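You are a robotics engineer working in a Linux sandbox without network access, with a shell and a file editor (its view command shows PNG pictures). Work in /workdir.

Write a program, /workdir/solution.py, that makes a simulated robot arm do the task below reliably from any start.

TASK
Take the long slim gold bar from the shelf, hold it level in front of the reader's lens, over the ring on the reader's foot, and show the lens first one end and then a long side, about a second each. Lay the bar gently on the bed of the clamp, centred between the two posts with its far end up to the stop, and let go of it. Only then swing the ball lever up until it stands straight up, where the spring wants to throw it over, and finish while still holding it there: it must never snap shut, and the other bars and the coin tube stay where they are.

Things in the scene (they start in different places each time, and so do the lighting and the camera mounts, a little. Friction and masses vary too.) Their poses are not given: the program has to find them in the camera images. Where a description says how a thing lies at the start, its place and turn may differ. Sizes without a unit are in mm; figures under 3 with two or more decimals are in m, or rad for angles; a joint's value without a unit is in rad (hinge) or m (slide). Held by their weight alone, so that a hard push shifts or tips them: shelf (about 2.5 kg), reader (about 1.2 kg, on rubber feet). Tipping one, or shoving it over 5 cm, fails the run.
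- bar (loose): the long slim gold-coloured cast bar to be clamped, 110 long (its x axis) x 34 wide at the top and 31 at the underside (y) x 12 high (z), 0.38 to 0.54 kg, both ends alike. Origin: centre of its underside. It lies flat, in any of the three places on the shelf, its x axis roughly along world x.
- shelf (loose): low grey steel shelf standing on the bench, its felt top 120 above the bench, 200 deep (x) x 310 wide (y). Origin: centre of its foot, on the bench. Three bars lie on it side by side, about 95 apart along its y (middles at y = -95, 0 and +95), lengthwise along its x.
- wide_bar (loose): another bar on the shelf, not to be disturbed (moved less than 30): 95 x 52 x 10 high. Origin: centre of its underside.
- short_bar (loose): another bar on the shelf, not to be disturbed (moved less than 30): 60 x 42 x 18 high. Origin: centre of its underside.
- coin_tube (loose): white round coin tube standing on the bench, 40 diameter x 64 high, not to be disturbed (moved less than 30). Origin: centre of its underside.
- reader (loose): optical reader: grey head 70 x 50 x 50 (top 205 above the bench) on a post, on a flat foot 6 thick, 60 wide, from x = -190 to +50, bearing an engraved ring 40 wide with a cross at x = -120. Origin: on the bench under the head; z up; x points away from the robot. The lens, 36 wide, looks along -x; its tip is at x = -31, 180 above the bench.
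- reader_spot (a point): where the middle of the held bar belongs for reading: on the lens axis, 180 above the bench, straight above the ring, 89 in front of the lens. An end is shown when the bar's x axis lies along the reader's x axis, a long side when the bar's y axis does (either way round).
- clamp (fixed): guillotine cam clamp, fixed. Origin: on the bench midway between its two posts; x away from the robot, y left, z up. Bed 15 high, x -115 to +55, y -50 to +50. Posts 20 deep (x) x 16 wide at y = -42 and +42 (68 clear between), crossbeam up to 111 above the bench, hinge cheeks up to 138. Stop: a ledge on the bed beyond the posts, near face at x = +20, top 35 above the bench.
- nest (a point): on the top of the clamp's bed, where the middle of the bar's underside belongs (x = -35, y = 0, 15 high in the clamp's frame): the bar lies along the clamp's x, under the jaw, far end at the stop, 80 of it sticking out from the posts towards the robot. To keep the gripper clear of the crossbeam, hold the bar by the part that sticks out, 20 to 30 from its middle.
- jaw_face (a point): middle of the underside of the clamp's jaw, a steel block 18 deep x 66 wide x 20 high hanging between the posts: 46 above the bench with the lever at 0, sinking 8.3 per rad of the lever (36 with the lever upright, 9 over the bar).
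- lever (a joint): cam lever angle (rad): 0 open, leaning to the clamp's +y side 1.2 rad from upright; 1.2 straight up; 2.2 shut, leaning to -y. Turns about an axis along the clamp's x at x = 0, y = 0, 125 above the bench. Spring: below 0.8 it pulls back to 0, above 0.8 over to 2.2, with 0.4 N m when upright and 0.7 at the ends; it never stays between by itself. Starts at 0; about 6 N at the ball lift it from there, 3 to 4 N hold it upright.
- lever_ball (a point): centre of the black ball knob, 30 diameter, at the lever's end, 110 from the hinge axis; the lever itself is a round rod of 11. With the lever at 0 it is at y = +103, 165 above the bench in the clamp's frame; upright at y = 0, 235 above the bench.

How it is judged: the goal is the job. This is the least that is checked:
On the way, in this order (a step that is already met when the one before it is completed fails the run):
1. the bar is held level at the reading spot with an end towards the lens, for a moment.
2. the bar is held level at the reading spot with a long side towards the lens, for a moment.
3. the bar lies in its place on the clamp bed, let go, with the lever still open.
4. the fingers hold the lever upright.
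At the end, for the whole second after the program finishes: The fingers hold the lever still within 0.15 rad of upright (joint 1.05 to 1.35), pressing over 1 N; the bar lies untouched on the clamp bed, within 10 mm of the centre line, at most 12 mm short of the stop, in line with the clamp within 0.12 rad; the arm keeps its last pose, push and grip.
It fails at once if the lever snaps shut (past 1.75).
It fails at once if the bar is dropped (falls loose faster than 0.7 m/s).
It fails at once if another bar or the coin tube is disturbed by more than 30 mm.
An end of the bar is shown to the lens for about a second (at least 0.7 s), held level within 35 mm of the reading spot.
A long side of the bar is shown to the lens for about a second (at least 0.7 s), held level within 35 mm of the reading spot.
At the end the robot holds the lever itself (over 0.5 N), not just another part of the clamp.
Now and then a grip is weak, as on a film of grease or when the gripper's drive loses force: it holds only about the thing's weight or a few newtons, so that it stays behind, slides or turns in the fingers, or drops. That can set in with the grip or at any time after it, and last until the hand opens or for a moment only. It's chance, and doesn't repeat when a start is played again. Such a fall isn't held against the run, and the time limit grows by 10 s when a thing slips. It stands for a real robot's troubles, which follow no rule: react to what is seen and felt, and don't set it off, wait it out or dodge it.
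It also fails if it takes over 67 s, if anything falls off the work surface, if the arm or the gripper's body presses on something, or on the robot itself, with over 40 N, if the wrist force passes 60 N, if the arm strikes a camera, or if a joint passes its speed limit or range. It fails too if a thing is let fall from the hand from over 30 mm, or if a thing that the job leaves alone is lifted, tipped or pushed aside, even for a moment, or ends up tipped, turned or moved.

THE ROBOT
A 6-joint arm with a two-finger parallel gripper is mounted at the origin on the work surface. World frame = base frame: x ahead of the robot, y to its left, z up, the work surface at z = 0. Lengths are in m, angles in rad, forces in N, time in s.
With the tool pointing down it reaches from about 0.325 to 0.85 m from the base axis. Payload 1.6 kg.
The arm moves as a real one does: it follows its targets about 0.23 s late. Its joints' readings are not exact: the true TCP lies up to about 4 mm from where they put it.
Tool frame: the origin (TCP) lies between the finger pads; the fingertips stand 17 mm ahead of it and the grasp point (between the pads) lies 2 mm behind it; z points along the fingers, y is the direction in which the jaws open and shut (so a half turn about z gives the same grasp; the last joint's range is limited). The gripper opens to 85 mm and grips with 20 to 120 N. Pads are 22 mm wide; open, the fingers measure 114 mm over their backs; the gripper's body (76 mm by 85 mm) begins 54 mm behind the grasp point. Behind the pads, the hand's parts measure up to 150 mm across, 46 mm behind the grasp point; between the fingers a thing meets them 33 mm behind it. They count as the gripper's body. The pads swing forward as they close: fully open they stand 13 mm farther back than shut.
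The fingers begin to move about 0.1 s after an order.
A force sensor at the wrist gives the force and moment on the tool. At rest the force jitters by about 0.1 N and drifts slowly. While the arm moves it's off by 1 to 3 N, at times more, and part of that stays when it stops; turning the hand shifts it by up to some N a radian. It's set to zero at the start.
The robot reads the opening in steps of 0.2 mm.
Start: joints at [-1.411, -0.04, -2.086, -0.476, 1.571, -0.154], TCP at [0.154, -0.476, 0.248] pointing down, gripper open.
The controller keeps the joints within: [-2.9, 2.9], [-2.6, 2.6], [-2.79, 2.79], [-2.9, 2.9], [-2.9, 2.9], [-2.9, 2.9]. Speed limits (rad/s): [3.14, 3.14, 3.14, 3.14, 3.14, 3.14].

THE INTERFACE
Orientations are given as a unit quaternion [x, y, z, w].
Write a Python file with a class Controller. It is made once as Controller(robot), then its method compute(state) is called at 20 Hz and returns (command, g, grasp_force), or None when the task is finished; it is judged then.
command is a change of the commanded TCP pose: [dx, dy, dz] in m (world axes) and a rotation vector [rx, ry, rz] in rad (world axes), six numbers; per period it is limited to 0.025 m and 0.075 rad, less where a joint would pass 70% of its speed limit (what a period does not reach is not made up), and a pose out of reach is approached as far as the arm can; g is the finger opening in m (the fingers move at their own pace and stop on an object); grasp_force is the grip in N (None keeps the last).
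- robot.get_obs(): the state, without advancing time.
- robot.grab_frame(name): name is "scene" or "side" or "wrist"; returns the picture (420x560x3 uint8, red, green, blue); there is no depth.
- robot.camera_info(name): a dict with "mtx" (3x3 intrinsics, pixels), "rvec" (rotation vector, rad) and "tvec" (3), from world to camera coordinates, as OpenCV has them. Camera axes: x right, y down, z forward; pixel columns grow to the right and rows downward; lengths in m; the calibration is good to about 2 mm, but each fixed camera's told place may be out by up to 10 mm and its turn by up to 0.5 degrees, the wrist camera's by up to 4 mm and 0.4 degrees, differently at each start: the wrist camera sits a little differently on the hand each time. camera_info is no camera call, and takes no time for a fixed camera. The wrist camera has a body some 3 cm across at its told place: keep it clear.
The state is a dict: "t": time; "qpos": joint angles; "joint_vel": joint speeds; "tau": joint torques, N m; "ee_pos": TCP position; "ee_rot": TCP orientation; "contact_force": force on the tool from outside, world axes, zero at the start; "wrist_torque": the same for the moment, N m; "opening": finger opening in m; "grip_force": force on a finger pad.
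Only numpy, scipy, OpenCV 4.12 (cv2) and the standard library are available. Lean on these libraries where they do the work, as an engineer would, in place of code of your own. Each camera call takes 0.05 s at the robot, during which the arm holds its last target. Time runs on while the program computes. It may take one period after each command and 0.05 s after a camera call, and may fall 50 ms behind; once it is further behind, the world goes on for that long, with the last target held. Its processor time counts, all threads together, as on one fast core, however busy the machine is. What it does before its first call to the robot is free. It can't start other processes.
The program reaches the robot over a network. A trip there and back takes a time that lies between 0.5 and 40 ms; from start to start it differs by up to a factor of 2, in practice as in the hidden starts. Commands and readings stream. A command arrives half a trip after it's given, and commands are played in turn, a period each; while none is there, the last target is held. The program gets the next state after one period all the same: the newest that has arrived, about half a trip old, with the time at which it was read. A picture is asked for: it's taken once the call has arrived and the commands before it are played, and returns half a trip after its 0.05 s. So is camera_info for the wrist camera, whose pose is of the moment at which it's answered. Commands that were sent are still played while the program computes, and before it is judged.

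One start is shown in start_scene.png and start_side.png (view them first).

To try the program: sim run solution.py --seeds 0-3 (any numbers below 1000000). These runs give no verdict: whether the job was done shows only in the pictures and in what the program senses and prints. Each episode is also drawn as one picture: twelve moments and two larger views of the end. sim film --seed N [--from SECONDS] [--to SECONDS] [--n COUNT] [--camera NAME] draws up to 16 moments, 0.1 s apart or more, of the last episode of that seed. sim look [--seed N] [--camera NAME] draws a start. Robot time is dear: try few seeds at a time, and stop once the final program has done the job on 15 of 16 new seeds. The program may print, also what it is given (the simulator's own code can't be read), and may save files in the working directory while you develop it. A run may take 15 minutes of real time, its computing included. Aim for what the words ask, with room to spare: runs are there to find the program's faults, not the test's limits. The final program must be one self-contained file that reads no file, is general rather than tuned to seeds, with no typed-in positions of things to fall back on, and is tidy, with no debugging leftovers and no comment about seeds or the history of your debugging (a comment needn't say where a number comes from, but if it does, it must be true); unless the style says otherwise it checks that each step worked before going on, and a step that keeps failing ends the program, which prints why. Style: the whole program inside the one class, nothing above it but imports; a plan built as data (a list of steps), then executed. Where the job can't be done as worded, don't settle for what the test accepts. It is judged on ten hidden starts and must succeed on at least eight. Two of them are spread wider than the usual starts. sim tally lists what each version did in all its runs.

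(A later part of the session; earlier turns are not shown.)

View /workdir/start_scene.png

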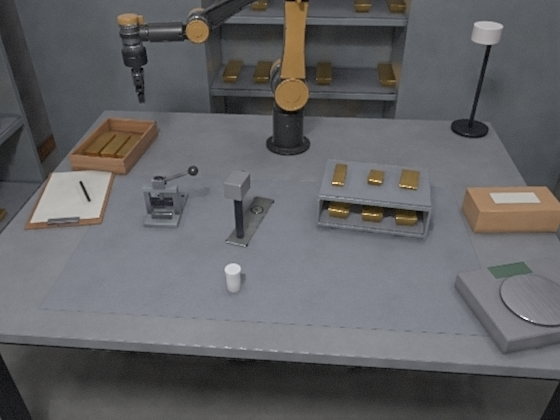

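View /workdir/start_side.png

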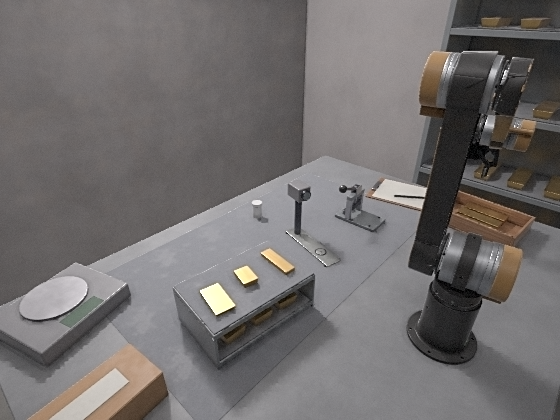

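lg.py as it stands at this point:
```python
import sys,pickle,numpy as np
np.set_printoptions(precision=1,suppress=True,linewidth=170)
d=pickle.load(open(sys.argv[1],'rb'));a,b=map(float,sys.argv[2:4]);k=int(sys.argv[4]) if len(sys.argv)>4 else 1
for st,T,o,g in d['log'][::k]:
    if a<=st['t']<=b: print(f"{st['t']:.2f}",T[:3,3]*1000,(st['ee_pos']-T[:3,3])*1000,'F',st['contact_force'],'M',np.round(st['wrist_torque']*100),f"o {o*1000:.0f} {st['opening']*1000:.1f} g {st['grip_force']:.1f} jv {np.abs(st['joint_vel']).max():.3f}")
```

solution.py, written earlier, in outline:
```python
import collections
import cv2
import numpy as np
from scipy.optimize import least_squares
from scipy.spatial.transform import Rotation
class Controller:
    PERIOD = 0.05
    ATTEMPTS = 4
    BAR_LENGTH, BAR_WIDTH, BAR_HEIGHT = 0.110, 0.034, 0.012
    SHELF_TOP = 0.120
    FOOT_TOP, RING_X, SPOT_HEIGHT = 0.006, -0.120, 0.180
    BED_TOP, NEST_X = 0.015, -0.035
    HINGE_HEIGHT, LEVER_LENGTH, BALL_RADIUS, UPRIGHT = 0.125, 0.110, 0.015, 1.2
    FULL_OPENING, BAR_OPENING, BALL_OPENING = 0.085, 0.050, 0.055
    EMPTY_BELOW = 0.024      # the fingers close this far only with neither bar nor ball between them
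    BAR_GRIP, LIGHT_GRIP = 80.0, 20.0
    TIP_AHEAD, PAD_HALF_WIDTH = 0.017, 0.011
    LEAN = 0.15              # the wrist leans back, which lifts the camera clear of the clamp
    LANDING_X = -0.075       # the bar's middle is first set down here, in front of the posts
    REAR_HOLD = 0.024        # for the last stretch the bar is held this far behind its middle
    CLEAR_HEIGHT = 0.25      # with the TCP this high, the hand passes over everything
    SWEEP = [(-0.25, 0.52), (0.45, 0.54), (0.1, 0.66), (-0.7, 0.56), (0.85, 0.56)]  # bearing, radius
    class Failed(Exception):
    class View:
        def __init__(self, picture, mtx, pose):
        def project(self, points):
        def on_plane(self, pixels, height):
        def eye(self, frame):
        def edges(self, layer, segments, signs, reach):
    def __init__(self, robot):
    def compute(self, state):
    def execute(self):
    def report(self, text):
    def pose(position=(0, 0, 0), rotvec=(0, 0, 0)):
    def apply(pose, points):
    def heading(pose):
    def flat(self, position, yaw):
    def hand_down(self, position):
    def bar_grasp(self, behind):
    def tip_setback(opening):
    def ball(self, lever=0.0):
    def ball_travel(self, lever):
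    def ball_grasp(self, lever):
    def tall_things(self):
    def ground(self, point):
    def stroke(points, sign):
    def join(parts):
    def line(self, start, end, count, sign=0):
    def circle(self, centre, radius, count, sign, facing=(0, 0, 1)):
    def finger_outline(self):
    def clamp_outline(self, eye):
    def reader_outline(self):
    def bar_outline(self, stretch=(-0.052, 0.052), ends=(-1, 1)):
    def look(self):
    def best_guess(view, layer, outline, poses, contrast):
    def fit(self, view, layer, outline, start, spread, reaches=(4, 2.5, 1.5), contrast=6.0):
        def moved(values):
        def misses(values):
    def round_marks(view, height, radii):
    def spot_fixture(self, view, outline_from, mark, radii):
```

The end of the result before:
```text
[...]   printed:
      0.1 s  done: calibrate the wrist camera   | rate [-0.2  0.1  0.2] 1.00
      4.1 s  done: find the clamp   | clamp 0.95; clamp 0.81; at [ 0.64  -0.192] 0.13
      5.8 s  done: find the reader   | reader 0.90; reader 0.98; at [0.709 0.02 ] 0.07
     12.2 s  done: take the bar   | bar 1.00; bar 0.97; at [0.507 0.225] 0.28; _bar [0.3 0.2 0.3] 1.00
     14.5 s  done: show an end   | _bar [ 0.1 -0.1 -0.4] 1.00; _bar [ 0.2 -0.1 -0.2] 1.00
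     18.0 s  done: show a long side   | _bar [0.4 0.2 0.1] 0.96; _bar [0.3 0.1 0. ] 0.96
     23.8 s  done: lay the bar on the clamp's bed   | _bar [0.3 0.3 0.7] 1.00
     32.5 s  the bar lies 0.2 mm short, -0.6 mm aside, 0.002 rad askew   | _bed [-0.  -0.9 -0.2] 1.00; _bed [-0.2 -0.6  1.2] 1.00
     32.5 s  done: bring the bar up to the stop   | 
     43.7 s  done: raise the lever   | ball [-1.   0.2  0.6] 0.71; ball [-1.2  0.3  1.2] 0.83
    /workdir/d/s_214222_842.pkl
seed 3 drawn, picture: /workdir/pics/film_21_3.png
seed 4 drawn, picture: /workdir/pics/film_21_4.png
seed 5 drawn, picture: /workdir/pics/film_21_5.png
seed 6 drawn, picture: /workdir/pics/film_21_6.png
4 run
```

```bash
cd /workdir; python3 -c "
import pickle,cv2,numpy as np
rows=[]
for f,r in (('d/s_214209_312.pkl',(6,7,10)),('d/s_214221_850.pkl',(6,9,11))):
  d=pickle.load(open(f,'rb'))
  P=[cv2.resize(p[1][130:330,200:420,::-1],None,fx=3,fy=3,interpolation=cv2.INTER_CUBIC) for p in d['pics']]; print([round(p[0],1) for p in d['pics']])
  rows.append(np.hstack([P[i] for i in r]))
cv2.imwrite('m.png',np.vstack(rows))"; python3 lg.py d/s_214209_312.pkl 12.5 17.5 4;
```

View /workdir/m.png

```text
[0.1, 2.6, 4.3, 5.9, 7.7, 9.4, 14.0, 16.0, 16.9, 25.9, 27.2, 28.9, 30.1, 31.9, 33.2]
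[0.1, 2.6, 4.3, 6.0, 8.0, 9.6, 14.2, 16.5, 17.3, 20.0, 20.8, 24.4, 27.5, 35.8, 40.2, 47.0]
12.62 [454.3 314.1 140.8] [-0.7 -0.9 -1.2] F [-0.1 -0.2  0.1] M [ 4. 11.  1.] o 0 50.1 g 0.0 jv 0.015
12.82 [454.3 314.1 140.8] [-0.2 -0.3  0.4] F [ 0.3 -0.3  0.8] M [ 2. -3.  2.] o 0 30.1 g 81.4 jv 0.011
13.02 [454.3 314.1 145.6] [-0.2 -0.4 -4.4] F [0.3 0.1 0.3] M [11. -0.  2.] o 0 30.1 g 81.4 jv 0.002
13.22 [454.3 314.1 175.1] [ -1.4  -1.2 -32.5] F [-0.8 -0.3 -7.1] M [13. 27. -0.] o 0 30.1 g 80.8 jv 0.182
13.42 [454.3 314.1 199.6] [ -0.5  -0.7 -35.7] F [-0.2 -0.4 -5.3] M [12. 22.  1.] o 0 30.1 g 80.8 jv 0.438
13.62 [454.3 314.1 200.8] [ -0.1  -0.3 -11.5] F [-0.4  0.1 -4.7] M [11. 19.  0.] o 0 30.1 g 80.9 jv 0.276
13.82 [454.3 314.1 200.8] [-0.7  0.1 -2.2] F [-0.2 -0.2 -5.2] M [13. 21.  0.] o 0 30.1 g 80.8 jv 0.065
14.07 [454.4 310.5 200.7] [-0.6  3.4 -0. ] F [-0.3 -0.3 -5.2] M [13. 22.  0.] o 0 30.1 g 80.8 jv 0.008
14.28 [455.4 282.5 200.2] [-0.4 28.8  2. ] F [ 0.3  0.8 -5.1] M [21. 20.  2.] o 0 30.1 g 80.8 jv 0.159
14.47 [457.1 231.7 199.2] [-1.5 59.8  2.3] F [-0.1  0.8 -5.3] M [22. 23.  2.] o 0 30.1 g 80.8 jv 0.541
14.68 [459.4 167.4 198. ] [-1.5 82.3  2.9] F [-0.1  0.5 -4.6] M [17. 24.  1.] o 0 30.1 g 80.8 jv 0.944
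14.88 [461.7 101.6 196.7] [-1.  89.7  3.2] F [-0.3 -0.3 -5.5] M [11. 24.  1.] o 0 30.1 g 80.8 jv 1.226
15.07 [463.6  46.4 195.6] [-0.4 80.4  3. ] F [ 0.1  1.2 -5.1] M [ 4. 24.  1.] o 0 30.1 g 80.8 jv 1.281
15.28 [464.8  12.  195. ] [ 0.1 54.8  2.4] F [-1.  -1.7 -5.9] M [-3. 25.  0.] o 0 30.1 g 80.8 jv 1.063
15.47 [465.1   3.9 194.8] [ 0.4 21.   1.8] F [-1.2 -0.9 -5.3] M [-9. 26.  0.] o 0 30.1 g 80.8 jv 0.630
15.68 [465.1   3.9 194.8] [0.4 2.5 1.4] F [-0.2 -1.5 -5.2] M [-7. 25.  1.] o 0 30.1 g 80.8 jv 0.179
15.88 [465.1   3.9 194.8] [ 0.1 -0.4  0.8] F [-0.2 -0.4 -5.2] M [-1. 25.  1.] o 0 30.1 g 80.8 jv 0.034
16.13 [465.1   3.9 194.8] [-0.  -0.5  0.7] F [-0.3 -0.4 -5.2] M [-1. 26.  2.] o 0 30.1 g 80.8 jv 0.005
16.33 [465.1   3.9 194.8] [-0.  -0.5  0.7] F [-0.4 -0.4 -5.2] M [-2. 26.  2.] o 0 30.1 g 80.8 jv 0.002
16.53 [465.1   3.9 194.8] [-0.  -0.5  0.6] F [-0.3 -0.4 -5.2] M [-2. 25.  1.] o 0 30.1 g 80.8 jv 0.002
16.73 [465.1   3.9 194.8] [-0.  -0.5  0.6] F [-0.3 -0.4 -5.2] M [-2. 25.  1.] o 0 30.1 g 80.8 jv 0.001
16.99 [465.1   3.9 194.8] [-0.1 -0.5  0.6] F [-0.3 -0.3 -5.2] M [-2. 26.  2.] o 0 30.1 g 80.8 jv 0.001
17.19 [463.8  -0.6 195.3] [1.3 4.  0.1] F [-0.3 -0.3 -5.2] M [-2. 26.  2.] o 0 30.1 g 80.8 jv 0.001
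17.39 [456.  -34.2 199.3] [ 8.4 36.1 -3.7] F [-0.4  1.1 -4.5] M [ 9. 23.  3.] o 0 30.1 g 80.8 jv 0.145
```

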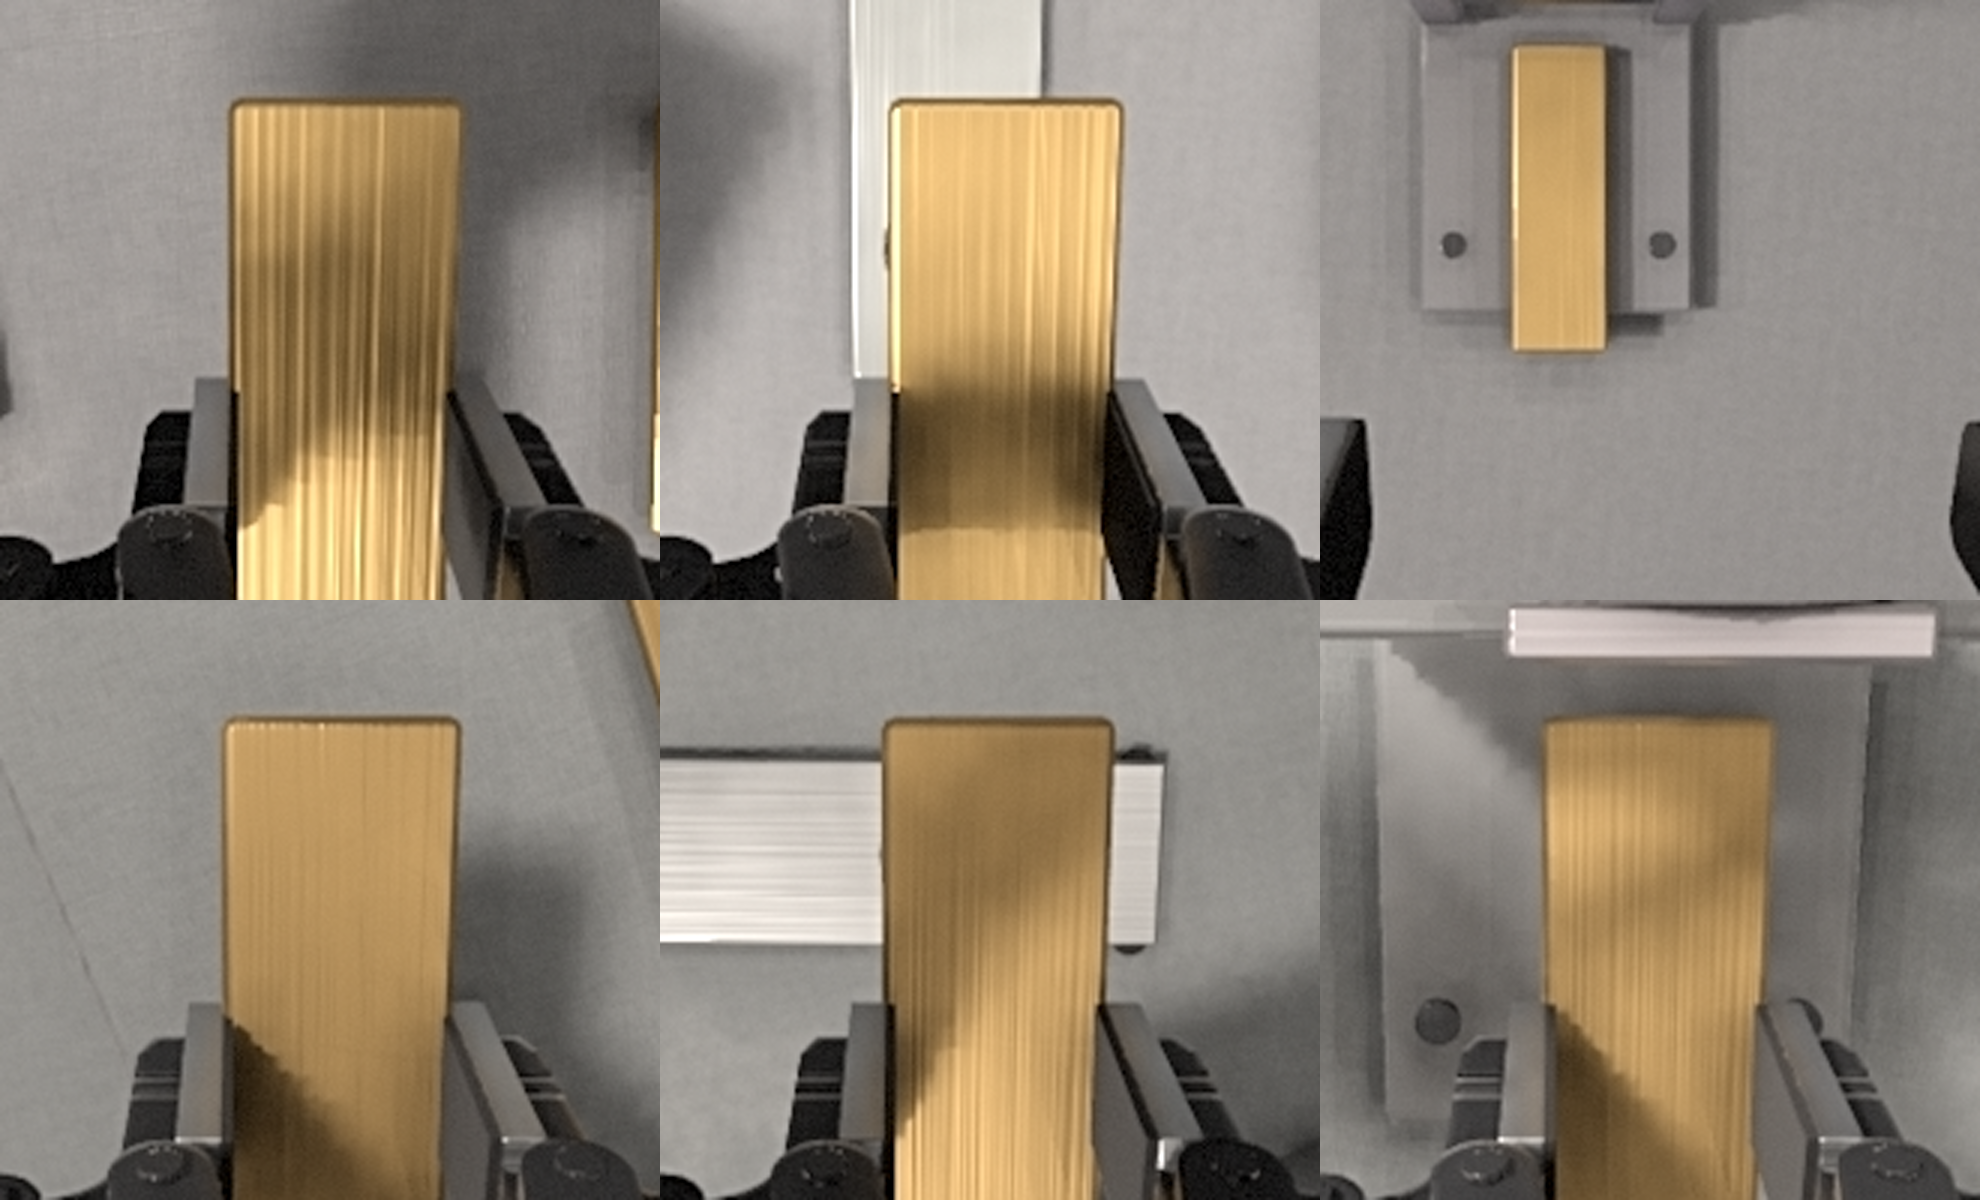

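```bash
cd /workdir; cat > t4.py <<'E'
import cv2,numpy as np,pickle,glob
from solution import Controller as C
np.set_printoptions(precision=1,suppress=True,linewidth=170)
c=C(None)
def outl(e,first,ends):
    x,y,z=.055+e,.017+e,.012
    p=[c.line((first,s*y,z),(x-.003,s*y,z),18,s) for s in(-1,1)]+[c.line((k*x,-.012,z),(k*x,.012,z),14,-k) for k in ends]
    return c.join(p)
for cap in (45,60,75):
  print(cap)
  for f in sorted(glob.glob('d/r_2139*')+glob.glob('d/s_*')):
    d=pickle.load(open(f,'rb'));Z=[];S=[]
    for t,pic,K,pose,tool,held,o in d['pics']:
        v=c.View(pic,K,pose); L=np.minimum(v.gold,cap)
        if held is not None:
            p,s=c.fit(v,L,outl(0,.022,(1,)),tool@held,(.01,.002,.01,0,0,.02),(10,4,2),10)
            Z.append(np.linalg.solve(tool@held,p)[2,3]*1000);S.append(s)
    print(np.array(Z),round(min(S),2))
E
python3 t4.py
```

```text
45
[-0.8 -0.2 -1.7 -1.7 -0.7 -0.7  0.5] 0.78
[ 1.2  1.1  1.5  1.5 -0.5 -0.5  1.7] 1.0
[-1.  -1.4 -0.3 -0.3 -3.7 -3.6 -0.7] 1.0
[-1.8  2.2  2.5] 0.9
[ 0.8 -0.4 -0.9 -0.3 -0.4 -1.2] 0.74
[-1.   0.2  0.2 -6.3 -6.3 -5.1] 1.0
[-0.9 -0.8 -0.5  0.9  0.9  0.2] 0.7
60
[-3.8 -2.6 -4.8 -4.7 -3.8 -3.8 -2.1] 1.0
[-1.1 -1.5 -1.  -1.  -3.5 -3.5 -0.7] 1.0
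[-3.8 -3.8 -2.9 -2.9 -7.2 -7.2 -3.2] 1.0
[-5.  -2.6 -3. ] 0.88
[-2.  -4.7 -4.8 -4.6 -4.7 -4.1] 1.0
[-3.9 -2.8 -2.9 -9.8 -9.7 -8.2] 1.0
[-3.8 -3.5 -3.3 -3.8 -3.8 -2.5] 0.96
75
[-5.7 -5.1 -6.8 -6.9 -5.9 -5.9 -4.8] 1.0
[-3.4 -3.  -2.8 -2.8 -5.8 -5.9 -2.4] 1.0
[-5.7 -6.2 -5.5 -5.5 -7.9 -7.9 -5.5] 1.0
[-6.2 -6.  -5.9] 0.92
[-4.4 -7.2 -7.3 -7.3 -7.3 -6.3] 1.0
[ -6.   -5.2  -5.2 -11.4 -11.4  -9.7] 1.0
[-5.5 -5.9 -5.7 -5.5 -5.5 -4.7] 1.0
```

```bash
cd /workdir; python3 lg.py d/s_214221_850.pkl 17 20.2 2; python3 lg.py d/s_214221_850.pkl 24.5 26.5 3; sim film --seed 3 --from 17 --to 20 --n 12 --camera wrist
```

```text
17.08 [533.9 -44.1 195.2] [-0.  -0.3  0.5] F [-0.3  0.2 -3.9] M [ 7. 20.  0.] o 0 30.1 g 81.0 jv 0.003
17.18 [533.9 -44.1 195.2] [-0.  -0.4  0.5] F [-0.2  0.2 -4. ] M [ 7. 20. -0.] o 0 30.1 g 81.0 jv 0.002
17.28 [533.9 -44.1 195.2] [-0.  -0.4  0.5] F [-0.3  0.1 -4.1] M [ 6. 20.  0.] o 0 30.1 g 81.0 jv 0.002
17.44 [533.9 -44.1 195.2] [-0.1 -0.5  0.5] F [-0.4  0.2 -3.9] M [ 6. 20. -0.] o 0 30.1 g 81.0 jv 0.002
17.54 [533.9 -44.1 195.2] [-0.  -0.6  0.5] F [-0.4  0.2 -4.1] M [ 7. 20.  0.] o 0 30.1 g 81.0 jv 0.063
17.64 [533.9 -44.1 195.2] [-0.1 -1.   0.6] F [-0.1  0.2 -4. ] M [ 7. 20. -0.] o 0 30.1 g 81.0 jv 0.172
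17.74 [533.9 -44.1 195.2] [-0.  -1.4  0.7] F [ 0.   0.  -3.9] M [ 7. 20. -0.] o 0 30.1 g 81.0 jv 0.306
17.84 [533.9 -44.1 195.2] [ 0.2 -1.5  1. ] F [-0.7  0.6 -4.1] M [ 8. 21. -0.] o 0 30.1 g 81.0 jv 0.458
17.94 [533.9 -44.1 195.2] [ 0.3 -1.5  1.1] F [-0.3  0.2 -4. ] M [ 9. 20. -0.] o 0 30.1 g 81.0 jv 0.609
18.04 [533.9 -44.1 195.2] [ 0.3 -1.5  1.1] F [-0.4 -0.3 -3.9] M [11. 19. -0.] o 0 30.1 g 81.0 jv 0.747
18.14 [533.9 -44.1 195.2] [ 0.3 -1.5  1. ] F [ 0.  -0.8 -4. ] M [12. 18.  0.] o 0 30.1 g 81.0 jv 0.872
18.24 [533.9 -44.1 195.2] [ 0.3 -1.5  1. ] F [ 0.6  0.2 -4.1] M [13. 17.  0.] o 0 30.1 g 81.0 jv 0.982
18.34 [533.9 -44.1 195.2] [ 0.3 -1.5  1. ] F [ 0.1  0.8 -3.5] M [15. 15.  1.] o 0 30.1 g 81.0 jv 1.066
18.44 [533.9 -44.1 195.2] [ 0.3 -1.4  1. ] F [-0.3  0.7 -3.7] M [17. 14. -0.] o 0 30.1 g 81.0 jv 1.113
18.54 [533.9 -44.1 195.2] [ 0.4 -1.4  1.2] F [ 0.5  1.  -5.9] M [33. 10.  1.] o 0 30.2 g 54.3 jv 1.139
18.64 [533.9 -44.1 195.2] [ 0.3 -1.3  0.9] F [-0.2  0.2 -3.8] M [19.  9.  0.] o 0 29.4 g 81.8 jv 1.151
18.74 [533.9 -44.1 195.2] [ 0.4 -1.2  0.9] F [-0.2  0.4 -4.6] M [20.  8.  0.] o 0 29.4 g 81.8 jv 1.128
18.84 [533.9 -44.1 195.2] [ 0.4 -1.1  1. ] F [-0.6  0.  -4. ] M [21.  5. -0.] o 0 29.4 g 81.8 jv 1.080
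18.94 [533.9 -44.1 195.2] [ 0.4 -1.   1. ] F [ 0.1  0.2 -3.5] M [22.  3.  0.] o 0 29.4 g 81.8 jv 1.010
19.04 [533.9 -44.1 195.2] [ 0.5 -0.9  1. ] F [ 0.1  0.2 -4.1] M [22.  1.  0.] o 0 29.4 g 81.9 jv 0.917
19.14 [533.9 -44.1 195.2] [ 0.5 -0.9  1. ] F [ 0.2 -0.1 -4.7] M [22. -1. -1.] o 0 29.4 g 81.9 jv 0.801
19.24 [533.9 -44.1 195.2] [ 0.5 -0.9  1. ] F [ 0.1 -0.4 -3.7] M [22. -2. -0.] o 0 29.4 g 81.9 jv 0.667
19.34 [533.9 -44.1 195.2] [ 0.5 -0.9  1. ] F [-0.1 -0.3 -4. ] M [22. -3.  0.] o 0 29.4 g 81.9 jv 0.525
19.44 [533.9 -44.1 195.2] [ 0.5 -1.   1. ] F [-0.3 -0.2 -3.9] M [22. -4. -0.] o 0 29.4 g 81.9 jv 0.373
19.54 [533.9 -44.1 195.2] [ 0.4 -1.   1. ] F [ 0.5 -0.2 -4. ] M [21. -5.  0.] o 0 29.4 g 81.9 jv 0.218
19.64 [533.9 -44.1 195.2] [ 0.2 -0.9  0.8] F [ 0.1 -0.1 -3.9] M [21. -5.  1.] o 0 29.4 g 81.9 jv 0.107
19.74 [533.9 -44.1 195.2] [ 0.1 -0.7  0.7] F [ 0.2 -0.1 -3.8] M [21. -5.  0.] o 0 29.4 g 81.9 jv 0.048
19.84 [533.9 -44.1 195.2] [ 0.1 -0.6  0.6] F [ 0.2 -0.1 -3.9] M [21. -6. -0.] o 0 29.4 g 81.9 jv 0.020
20.01 [533.9 -44.1 195.2] [-0.  -0.5  0.6] F [ 0.1  0.  -3.9] M [21. -5. -0.] o 0 29.4 g 81.9 jv 0.004
20.11 [533.9 -44.1 195.2] [-0.  -0.5  0.5] F [ 0.  -0.  -3.9] M [21. -6. -0.] o 0 29.4 g 81.9 jv 0.002
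24.57 [ 585.8 -270.1   51.5] [-0.7 -1.9 20.5] F [-0.6  0.  -3.6] M [-4. 20.  0.] o 0 29.4 g 81.8 jv 0.154
24.73 [ 585.8 -270.1   42.2] [ 0.  -1.2 20.6] F [-0.1 -0.3 -3.5] M [-3. 19. -0.] o 0 29.4 g 81.9 jv 0.189
24.88 [ 585.8 -270.1   42.2] [-0.1 -0.4  8.6] F [-0.1  0.1 -4.1] M [-2. 21.  0.] o 0 29.4 g 81.9 jv 0.151
25.02 [ 585.8 -270.1   42.2] [-0.4 -0.3  2.6] F [-0.   0.3 -3.9] M [-3. 21.  1.] o 0 29.4 g 81.9 jv 0.054
25.18 [ 585.8 -270.1   41.8] [-0.4 -0.2  1.3] F [-0.2  0.2 -3.9] M [-3. 20.  0.] o 0 29.4 g 81.9 jv 0.015
25.32 [ 585.8 -270.1   40.6] [-0.4 -0.2  1.9] F [-0.3  0.2 -3.7] M [-3. 20. -0.] o 0 29.4 g 81.9 jv 0.010
25.48 [ 585.8 -270.1   39.4] [-0.2 -0.3  2.5] F [-0.1 -0.  -3.7] M [-4. 20.  1.] o 0 29.4 g 81.9 jv 0.018
25.62 [ 585.8 -270.1   38.2] [-0.  -0.4  2.8] F [-0.7  0.3 -1.8] M [ 8. 20.  2.] o 0 29.4 g 82.1 jv 0.027
25.77 [ 585.8 -270.1   41. ] [ 0.7 -0.8 -0.1] F [-1.9  0.7  3.8] M [23. 30.  4.] o 50 29.4 g 82.8 jv 0.025
25.93 [ 585.8 -270.1   41. ] [ 0.5 -0.9 -0.6] F [-0.4  0.4 -1.3] M [ 2. 14.  1.] o 50 34.1 g 0.0 jv 0.021
26.07 [ 585.8 -270.1   41. ] [ 0.2 -0.7 -0.9] F [-0.4  0.  -0.4] M [-2. 10.  0.] o 50 49.9 g 0.0 jv 0.013
26.23 [ 585.8 -270.1   42.3] [ 0.3 -0.7 -1.3] F [-0.2  0.  -0.2] M [-2. 11.  0.] o 50 50.1 g 0.0 jv 0.011
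26.38 [ 585.8 -270.1   56.3] [  0.2  -0.6 -14.6] F [-0.1 -0.2 -0.5] M [-2. 11.  0.] o 50 50.1 g 0.0 jv 0.035
picture: /workdir/pics/part_3_3.png
```

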